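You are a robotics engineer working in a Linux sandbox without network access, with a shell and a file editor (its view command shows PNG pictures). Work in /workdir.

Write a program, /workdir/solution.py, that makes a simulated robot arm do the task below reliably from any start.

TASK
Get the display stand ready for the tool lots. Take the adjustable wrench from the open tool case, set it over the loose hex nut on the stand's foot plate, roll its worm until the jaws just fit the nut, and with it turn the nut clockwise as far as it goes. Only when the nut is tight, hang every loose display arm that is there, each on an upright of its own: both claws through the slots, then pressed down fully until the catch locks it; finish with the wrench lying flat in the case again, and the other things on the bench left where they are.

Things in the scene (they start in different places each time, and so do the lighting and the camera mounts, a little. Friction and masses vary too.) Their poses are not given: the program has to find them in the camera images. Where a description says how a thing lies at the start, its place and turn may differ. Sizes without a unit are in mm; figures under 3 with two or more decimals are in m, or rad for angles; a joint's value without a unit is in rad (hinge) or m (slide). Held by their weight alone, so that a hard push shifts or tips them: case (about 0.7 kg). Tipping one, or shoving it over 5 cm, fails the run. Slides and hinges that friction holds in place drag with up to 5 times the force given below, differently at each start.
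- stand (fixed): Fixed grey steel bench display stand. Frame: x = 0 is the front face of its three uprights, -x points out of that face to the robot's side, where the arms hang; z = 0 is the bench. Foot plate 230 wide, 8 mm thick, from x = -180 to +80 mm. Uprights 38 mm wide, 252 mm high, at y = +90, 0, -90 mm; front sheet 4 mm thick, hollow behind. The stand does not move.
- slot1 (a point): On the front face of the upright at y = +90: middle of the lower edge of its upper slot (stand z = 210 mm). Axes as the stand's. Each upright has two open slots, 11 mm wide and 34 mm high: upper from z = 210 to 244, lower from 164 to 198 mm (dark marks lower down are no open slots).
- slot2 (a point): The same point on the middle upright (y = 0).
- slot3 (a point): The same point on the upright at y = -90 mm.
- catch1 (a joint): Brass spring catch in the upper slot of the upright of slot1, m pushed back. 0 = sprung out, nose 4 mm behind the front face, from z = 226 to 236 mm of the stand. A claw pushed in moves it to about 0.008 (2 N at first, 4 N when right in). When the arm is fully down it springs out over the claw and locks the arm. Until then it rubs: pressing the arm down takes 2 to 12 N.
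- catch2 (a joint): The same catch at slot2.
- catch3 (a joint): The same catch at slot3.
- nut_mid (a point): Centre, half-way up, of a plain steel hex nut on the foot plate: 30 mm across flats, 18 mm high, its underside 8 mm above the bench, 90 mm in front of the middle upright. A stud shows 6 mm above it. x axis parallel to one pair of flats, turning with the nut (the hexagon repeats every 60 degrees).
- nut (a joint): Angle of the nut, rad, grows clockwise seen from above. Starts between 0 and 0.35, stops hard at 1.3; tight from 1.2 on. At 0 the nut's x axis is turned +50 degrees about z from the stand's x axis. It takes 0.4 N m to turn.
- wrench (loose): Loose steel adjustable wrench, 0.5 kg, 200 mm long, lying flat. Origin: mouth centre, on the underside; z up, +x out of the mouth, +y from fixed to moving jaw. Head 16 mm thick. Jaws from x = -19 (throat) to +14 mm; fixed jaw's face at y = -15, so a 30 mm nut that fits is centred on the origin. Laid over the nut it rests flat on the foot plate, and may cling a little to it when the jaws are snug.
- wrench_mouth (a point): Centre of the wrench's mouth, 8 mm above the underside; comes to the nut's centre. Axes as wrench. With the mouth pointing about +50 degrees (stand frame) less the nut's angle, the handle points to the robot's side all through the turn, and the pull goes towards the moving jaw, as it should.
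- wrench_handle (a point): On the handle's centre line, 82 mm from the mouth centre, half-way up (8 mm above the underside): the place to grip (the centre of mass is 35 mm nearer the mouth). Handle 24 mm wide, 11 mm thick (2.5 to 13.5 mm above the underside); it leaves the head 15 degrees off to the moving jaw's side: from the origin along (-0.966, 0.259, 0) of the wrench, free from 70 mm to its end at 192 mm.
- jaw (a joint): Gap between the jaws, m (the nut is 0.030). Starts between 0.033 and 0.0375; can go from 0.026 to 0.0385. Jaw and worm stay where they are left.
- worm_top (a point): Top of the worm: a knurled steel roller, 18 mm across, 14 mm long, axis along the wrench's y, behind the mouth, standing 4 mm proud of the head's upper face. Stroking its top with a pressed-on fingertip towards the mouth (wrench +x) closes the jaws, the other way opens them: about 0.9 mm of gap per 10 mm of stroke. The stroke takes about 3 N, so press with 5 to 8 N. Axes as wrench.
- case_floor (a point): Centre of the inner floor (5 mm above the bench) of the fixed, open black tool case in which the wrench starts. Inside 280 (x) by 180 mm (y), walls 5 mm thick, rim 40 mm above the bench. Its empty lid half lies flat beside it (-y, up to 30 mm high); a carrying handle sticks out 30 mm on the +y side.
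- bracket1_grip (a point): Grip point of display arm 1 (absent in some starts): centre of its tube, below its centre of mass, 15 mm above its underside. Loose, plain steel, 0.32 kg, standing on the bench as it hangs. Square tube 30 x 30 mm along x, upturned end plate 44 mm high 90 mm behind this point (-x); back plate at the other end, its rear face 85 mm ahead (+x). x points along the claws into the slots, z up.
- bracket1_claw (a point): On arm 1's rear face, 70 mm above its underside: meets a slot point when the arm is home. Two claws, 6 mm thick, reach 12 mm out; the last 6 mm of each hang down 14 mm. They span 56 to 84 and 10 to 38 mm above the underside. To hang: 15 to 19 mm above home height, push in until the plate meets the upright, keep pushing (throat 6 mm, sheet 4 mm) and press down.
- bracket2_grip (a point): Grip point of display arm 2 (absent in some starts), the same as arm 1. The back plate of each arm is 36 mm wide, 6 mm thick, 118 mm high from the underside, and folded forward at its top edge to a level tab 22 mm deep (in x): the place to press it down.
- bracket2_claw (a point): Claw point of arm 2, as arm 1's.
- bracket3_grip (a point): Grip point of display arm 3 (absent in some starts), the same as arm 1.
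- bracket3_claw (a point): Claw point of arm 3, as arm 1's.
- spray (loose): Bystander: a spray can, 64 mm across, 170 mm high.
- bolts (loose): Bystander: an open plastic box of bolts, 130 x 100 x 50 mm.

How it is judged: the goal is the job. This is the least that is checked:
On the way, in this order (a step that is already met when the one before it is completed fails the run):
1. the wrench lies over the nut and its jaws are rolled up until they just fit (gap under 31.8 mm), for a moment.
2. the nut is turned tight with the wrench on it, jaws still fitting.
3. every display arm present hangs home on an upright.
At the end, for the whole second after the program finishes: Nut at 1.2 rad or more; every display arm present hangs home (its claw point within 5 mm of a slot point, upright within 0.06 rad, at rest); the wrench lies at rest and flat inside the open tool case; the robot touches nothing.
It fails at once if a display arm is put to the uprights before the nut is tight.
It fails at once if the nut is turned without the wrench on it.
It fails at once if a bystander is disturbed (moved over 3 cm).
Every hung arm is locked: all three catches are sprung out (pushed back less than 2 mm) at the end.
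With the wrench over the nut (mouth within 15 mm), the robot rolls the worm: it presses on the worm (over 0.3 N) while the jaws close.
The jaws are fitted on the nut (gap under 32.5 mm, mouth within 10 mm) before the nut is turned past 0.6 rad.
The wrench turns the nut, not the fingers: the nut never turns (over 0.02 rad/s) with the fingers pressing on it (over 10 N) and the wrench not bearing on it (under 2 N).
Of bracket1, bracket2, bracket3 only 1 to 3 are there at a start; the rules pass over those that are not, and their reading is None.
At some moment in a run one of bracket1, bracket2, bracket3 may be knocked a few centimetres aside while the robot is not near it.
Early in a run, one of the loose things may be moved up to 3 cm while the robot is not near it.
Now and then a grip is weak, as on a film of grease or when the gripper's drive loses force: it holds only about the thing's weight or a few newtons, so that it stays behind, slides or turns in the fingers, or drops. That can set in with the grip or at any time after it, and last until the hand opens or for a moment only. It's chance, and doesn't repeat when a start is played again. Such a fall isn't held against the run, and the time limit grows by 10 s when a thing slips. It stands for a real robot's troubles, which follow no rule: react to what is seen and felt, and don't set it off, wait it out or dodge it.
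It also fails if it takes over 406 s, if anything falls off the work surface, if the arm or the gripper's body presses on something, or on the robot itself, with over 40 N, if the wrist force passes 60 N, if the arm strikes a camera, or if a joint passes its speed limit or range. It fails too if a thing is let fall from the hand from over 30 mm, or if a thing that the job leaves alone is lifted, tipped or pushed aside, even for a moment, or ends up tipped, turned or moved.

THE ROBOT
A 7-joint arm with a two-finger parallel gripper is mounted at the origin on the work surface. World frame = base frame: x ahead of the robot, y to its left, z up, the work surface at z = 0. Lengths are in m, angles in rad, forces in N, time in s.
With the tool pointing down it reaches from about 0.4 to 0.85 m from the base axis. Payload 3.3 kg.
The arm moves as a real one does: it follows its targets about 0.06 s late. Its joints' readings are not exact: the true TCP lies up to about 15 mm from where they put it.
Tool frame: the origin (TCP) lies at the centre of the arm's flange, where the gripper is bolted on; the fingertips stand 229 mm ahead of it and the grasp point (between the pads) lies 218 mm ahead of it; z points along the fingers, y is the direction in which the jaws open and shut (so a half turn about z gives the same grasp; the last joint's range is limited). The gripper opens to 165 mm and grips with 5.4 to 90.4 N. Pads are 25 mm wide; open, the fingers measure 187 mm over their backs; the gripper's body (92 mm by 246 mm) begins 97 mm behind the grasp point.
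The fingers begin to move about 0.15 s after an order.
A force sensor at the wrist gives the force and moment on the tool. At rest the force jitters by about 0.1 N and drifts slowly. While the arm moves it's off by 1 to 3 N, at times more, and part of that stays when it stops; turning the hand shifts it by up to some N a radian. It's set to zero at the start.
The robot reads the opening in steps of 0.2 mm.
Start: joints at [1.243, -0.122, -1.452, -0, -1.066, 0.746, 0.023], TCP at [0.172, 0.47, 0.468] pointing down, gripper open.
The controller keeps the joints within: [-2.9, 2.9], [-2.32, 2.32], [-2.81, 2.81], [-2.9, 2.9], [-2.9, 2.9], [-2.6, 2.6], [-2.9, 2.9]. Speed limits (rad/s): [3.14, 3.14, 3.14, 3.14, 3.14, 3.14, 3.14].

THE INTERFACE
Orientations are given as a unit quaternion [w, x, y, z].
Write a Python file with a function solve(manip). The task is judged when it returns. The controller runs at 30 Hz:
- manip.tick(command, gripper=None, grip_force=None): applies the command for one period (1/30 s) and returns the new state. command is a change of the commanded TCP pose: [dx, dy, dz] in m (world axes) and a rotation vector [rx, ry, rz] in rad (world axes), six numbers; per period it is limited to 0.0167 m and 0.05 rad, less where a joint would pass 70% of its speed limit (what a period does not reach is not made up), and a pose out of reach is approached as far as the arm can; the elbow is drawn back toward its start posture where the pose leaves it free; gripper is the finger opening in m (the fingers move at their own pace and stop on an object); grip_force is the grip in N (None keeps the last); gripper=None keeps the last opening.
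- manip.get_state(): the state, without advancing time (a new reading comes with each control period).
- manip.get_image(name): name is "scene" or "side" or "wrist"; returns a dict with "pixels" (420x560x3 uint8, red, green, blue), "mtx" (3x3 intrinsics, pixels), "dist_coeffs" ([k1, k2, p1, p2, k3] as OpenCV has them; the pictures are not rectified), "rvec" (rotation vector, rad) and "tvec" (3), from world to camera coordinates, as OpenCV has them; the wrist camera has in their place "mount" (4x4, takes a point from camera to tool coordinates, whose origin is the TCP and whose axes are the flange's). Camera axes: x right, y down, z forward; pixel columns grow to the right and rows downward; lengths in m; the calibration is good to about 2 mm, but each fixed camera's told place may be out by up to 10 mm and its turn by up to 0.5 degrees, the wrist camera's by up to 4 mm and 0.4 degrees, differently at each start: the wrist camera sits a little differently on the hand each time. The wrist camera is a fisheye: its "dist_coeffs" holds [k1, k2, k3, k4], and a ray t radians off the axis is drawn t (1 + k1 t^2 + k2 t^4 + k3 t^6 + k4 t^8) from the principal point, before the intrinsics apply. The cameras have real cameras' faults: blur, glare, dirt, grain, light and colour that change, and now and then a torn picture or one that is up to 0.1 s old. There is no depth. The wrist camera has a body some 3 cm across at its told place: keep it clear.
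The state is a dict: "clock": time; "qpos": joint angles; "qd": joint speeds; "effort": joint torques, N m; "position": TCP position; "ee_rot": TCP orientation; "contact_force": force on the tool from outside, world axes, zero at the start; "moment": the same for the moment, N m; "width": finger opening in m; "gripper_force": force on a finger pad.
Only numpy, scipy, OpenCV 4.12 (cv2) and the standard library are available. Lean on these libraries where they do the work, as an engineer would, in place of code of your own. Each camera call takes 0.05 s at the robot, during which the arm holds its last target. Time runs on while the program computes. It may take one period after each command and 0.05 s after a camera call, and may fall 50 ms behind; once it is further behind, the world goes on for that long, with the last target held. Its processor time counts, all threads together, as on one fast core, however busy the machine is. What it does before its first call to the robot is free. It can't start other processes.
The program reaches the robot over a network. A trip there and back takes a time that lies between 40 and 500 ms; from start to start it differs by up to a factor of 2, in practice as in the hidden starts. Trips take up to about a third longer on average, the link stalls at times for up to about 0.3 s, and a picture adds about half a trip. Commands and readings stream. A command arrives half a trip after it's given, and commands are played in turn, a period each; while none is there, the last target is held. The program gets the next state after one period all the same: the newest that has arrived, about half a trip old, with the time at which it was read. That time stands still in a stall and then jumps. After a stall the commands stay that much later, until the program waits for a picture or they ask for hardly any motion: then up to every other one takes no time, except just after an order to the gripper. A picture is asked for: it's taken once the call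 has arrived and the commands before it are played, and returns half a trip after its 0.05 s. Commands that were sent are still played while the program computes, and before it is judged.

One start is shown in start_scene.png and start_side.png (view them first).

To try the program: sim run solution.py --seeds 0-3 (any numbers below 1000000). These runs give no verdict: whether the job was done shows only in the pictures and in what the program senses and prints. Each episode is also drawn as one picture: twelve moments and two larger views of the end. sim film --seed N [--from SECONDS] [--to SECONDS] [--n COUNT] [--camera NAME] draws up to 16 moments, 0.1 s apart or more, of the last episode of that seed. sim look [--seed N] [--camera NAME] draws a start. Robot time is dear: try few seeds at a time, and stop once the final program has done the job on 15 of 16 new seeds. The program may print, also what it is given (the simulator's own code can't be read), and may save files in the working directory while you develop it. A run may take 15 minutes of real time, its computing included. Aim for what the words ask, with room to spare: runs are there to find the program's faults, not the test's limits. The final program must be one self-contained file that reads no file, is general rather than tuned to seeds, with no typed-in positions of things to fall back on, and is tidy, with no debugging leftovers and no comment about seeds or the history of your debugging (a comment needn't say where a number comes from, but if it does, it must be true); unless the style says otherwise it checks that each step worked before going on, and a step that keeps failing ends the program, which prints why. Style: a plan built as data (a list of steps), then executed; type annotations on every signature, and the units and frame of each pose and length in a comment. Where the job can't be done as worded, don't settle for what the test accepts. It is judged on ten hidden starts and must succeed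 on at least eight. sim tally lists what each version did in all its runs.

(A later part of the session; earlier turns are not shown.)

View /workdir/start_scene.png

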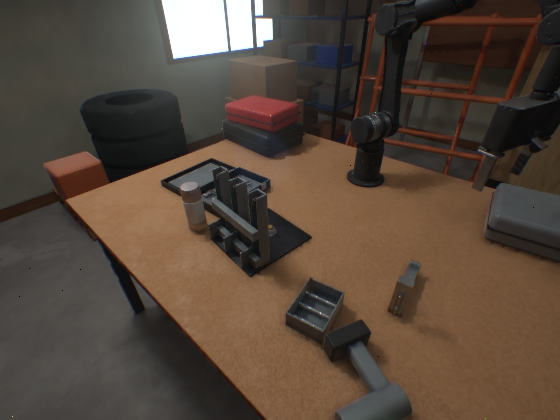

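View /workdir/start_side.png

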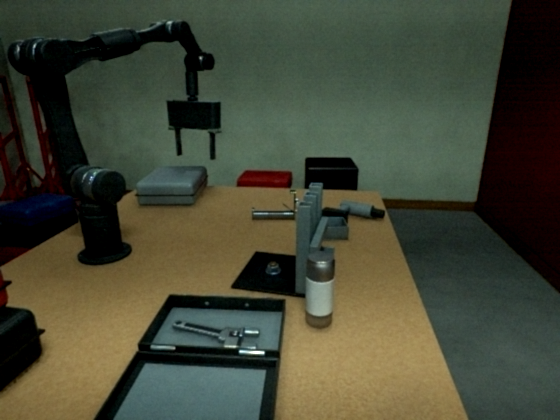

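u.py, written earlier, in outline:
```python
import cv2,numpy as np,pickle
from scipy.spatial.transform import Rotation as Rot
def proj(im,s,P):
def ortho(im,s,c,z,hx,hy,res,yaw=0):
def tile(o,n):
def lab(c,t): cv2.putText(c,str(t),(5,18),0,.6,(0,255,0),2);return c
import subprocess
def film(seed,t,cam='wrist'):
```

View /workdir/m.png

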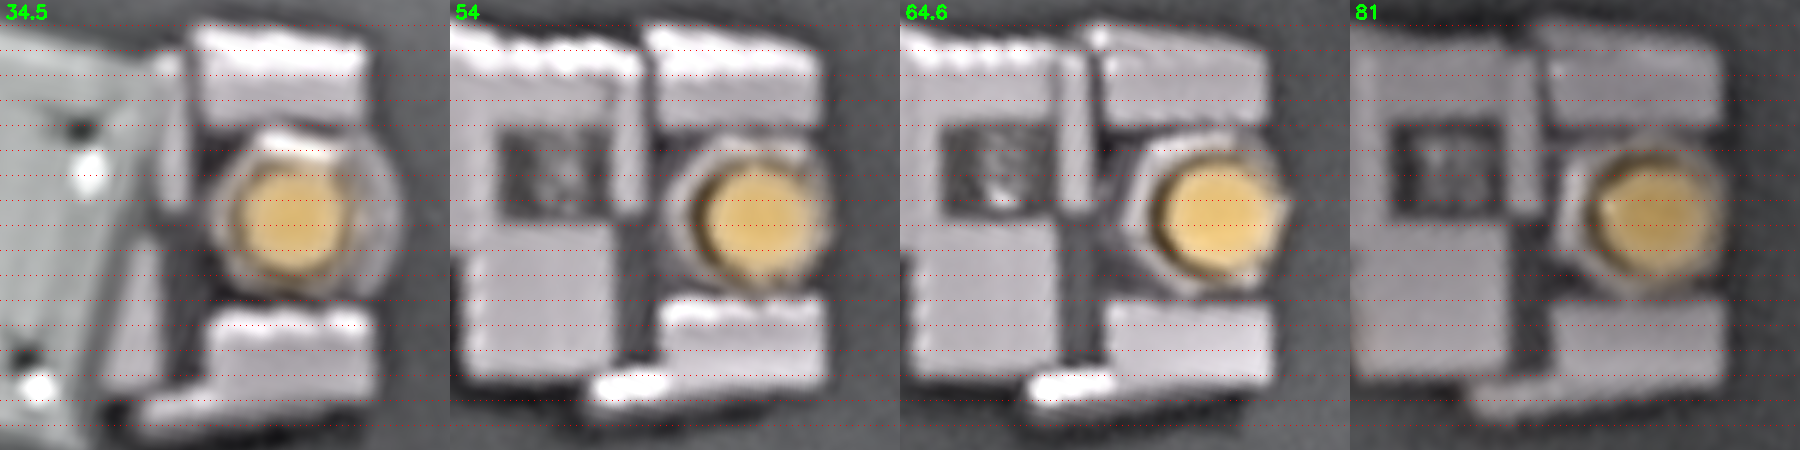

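```bash
cd /workdir && cat > pr.py <<'E'
import sys
from u import *
import cv2
def prof(sd,t):
    ims,log=pickle.load(open(f'd/r{sd}.pkl','rb'));L=[l[2] for l in log if t-3.2<=l[2]['clock']<=t+.01]
    X=np.array([(s['position']+Rot.from_quat(s['ee_rot'],scalar_first=True).as_matrix()[:,2]*.229)[0] for s in L])*1e3
    F=np.array([-s['contact_force'][0] for s in L]);M=np.array([s['moment'][1]/.229 for s in L])
    i=X.argmin();X,F,M=X[i:],F[i:],M[i:]
    print(sd,t,' '.join(f'{x-X[-1]:.1f}:{f-F[:4].mean():.1f}/{m-M[:4].mean():.1f}' for x,f,m in list(zip(X,F,M))[::-3][::-1]))
for t in (143.3,169.6,171.7,174.4,177.2,179.3,281.6): prof(5,t)
E
python3 pr.py; grep -h pushed d/out2.txt d/out6.txt d/out9.txt; grep -h -E "TAB|fit STAND" d/out2.txt d/out6.txt d/out9.txt
```

```text
5 143.3 -27.9:-0.1/0.1 -27.3:-0.4/-0.0 -25.7:-1.2/-0.1 -24.7:-1.1/-0.1 -24.6:-0.9/-0.1 -24.6:-0.7/-0.1 -24.4:-0.3/0.0 -22.0:0.7/0.6 -15.6:0.3/0.1 -11.4:-2.1/-0.5 -11.7:-1.1/-0.5 -12.1:-0.8/0.1 -12.2:-0.9/-0.1 -12.2:-0.9/-0.2 -12.3:-1.0/-0.1 -12.3:-1.1/-0.1 -12.4:-0.7/0.0 -11.2:-0.9/-0.2 -10.1:-0.4/-0.1 -8.3:-0.4/-0.1 -8.1:-0.1/0.2 -7.3:1.1/1.3 -5.8:1.6/1.6 -5.5:1.6/1.7 -2.3:2.2/2.5 -1.7:2.9/2.9 -0.1:3.2/3.2 0.0:6.9/6.1
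5 169.6 -37.6:0.3/0.1 -33.8:-0.7/-0.1 -32.2:1.8/-0.1 -28.1:0.5/-0.1 -25.0:0.2/-0.0 -25.0:0.3/-0.0 -24.9:0.1/-0.1 -24.9:0.6/0.1 -22.6:0.8/0.4 -15.2:-0.1/0.2 -12.0:0.4/0.0 -11.5:-0.3/-0.3 -11.9:0.3/0.0 -12.0:0.3/-0.0 -12.1:0.5/-0.0 -12.0:0.6/0.0 -12.1:0.3/-0.0 -11.6:0.3/0.1 -10.1:0.1/-0.1 -8.7:0.7/0.0 -8.0:0.7/0.2 -7.7:2.5/1.2 -6.6:2.2/1.5 -5.4:3.4/1.8 -2.9:3.6/2.3 -1.6:4.5/2.7 -0.6:5.1/2.9 0.0:7.6/5.7
5 171.7 -0.8:-0.2/-0.3 -0.1:2.1/2.1 0.0:4.8/3.9
5 174.4 -17.3:-0.6/-0.3 -15.7:-1.5/-0.5 -14.1:-1.4/-0.4 -12.5:-2.2/-0.8 -12.4:-1.6/-0.6 -12.4:-1.6/-0.6 -12.3:-1.4/-0.6 -12.3:-1.2/-0.7 -12.2:-1.8/-0.7 -12.2:-1.1/-0.5 -11.4:-1.6/-0.5 -9.5:-1.9/-0.7 -8.1:-1.4/-0.6 -8.0:-0.7/-0.4 -7.7:0.8/0.8 -6.4:0.5/1.0 -4.2:1.4/1.5 -2.6:0.9/1.9 -1.5:1.8/2.3 0.0:3.9/4.0
5 177.2 -12.5:-0.1/-0.0 -10.7:-0.1/-0.0 -8.7:-0.8/-0.2 -8.2:0.2/-0.1 -7.7:2.0/1.3 -5.3:1.6/1.7 -3.8:2.7/2.2 -2.1:2.6/2.7 -0.4:3.5/3.2 0.0:5.8/4.7
5 179.3 -0.9:-1.4/-0.7 -0.2:2.0/2.0 0.0:7.2/5.5
5 281.6 -30.8:0.1/0.0 -30.3:-0.1/0.1 -26.4:0.2/0.2 -20.6:-0.4/-0.3 -19.8:0.1/-0.2 -20.3:0.0/-0.1 -20.4:0.3/0.0 -20.5:0.2/-0.0 -20.5:0.3/-0.0 -20.5:0.2/-0.0 -20.1:0.2/0.1 -18.0:-0.2/-0.2 -17.0:0.9/0.1 -15.6:0.4/0.0 -14.9:0.7/0.0 -13.1:-0.0/-0.1 -12.0:0.4/0.2 -11.9:1.6/1.1 -10.5:2.1/1.7 -9.2:2.1/1.9 -7.5:2.9/2.3 -5.8:3.3/2.9 -4.0:2.8/2.6 -2.4:3.4/2.9 -1.4:3.5/3.2 -0.0:4.3/4.6 0.0:8.4/7.2
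     136.2 s  DBG pushed [-6.1  0.3 16.7]
     136.0 s  DBG pushed [ 4.2  0.2 16.7]
     139.6 s  DBG pushed [-1.9  0.  16.6]
             fit STAND 0.58 moved [-0.1, -0.9, 0.5, -0.3, -0.2, 0.0]
             fit TAB 0.9 moved [2.2, -0.1, -0.0, 0.0, 0.0, -0.0]
             fit TAB 0.9 moved [-2.6, -0.1, -0.0, 0.0, -0.0, -0.0]
             fit TAB 0.62 moved [-2.4, 0.0, -0.1, 0.0, 0.0, -0.0]
             fit STAND 0.39 moved [1.5, -0.2, 0.1, -0.2, -0.0, -0.1]
             fit STAND 0.51 moved [-0.4, -2.3, 0.1, -0.3, -0.3, -0.3]
             fit STAND 0.44 moved [0.7, 0.2, -1.4, -0.3, -0.4, -0.5]
             fit STAND 0.61 moved [-2.0, -2.4, -0.0, -0.4, -0.2, 0.2]
             fit STAND 0.53 moved [-0.3, 2.5, -1.1, -0.2, -0.3, 0.1]
```

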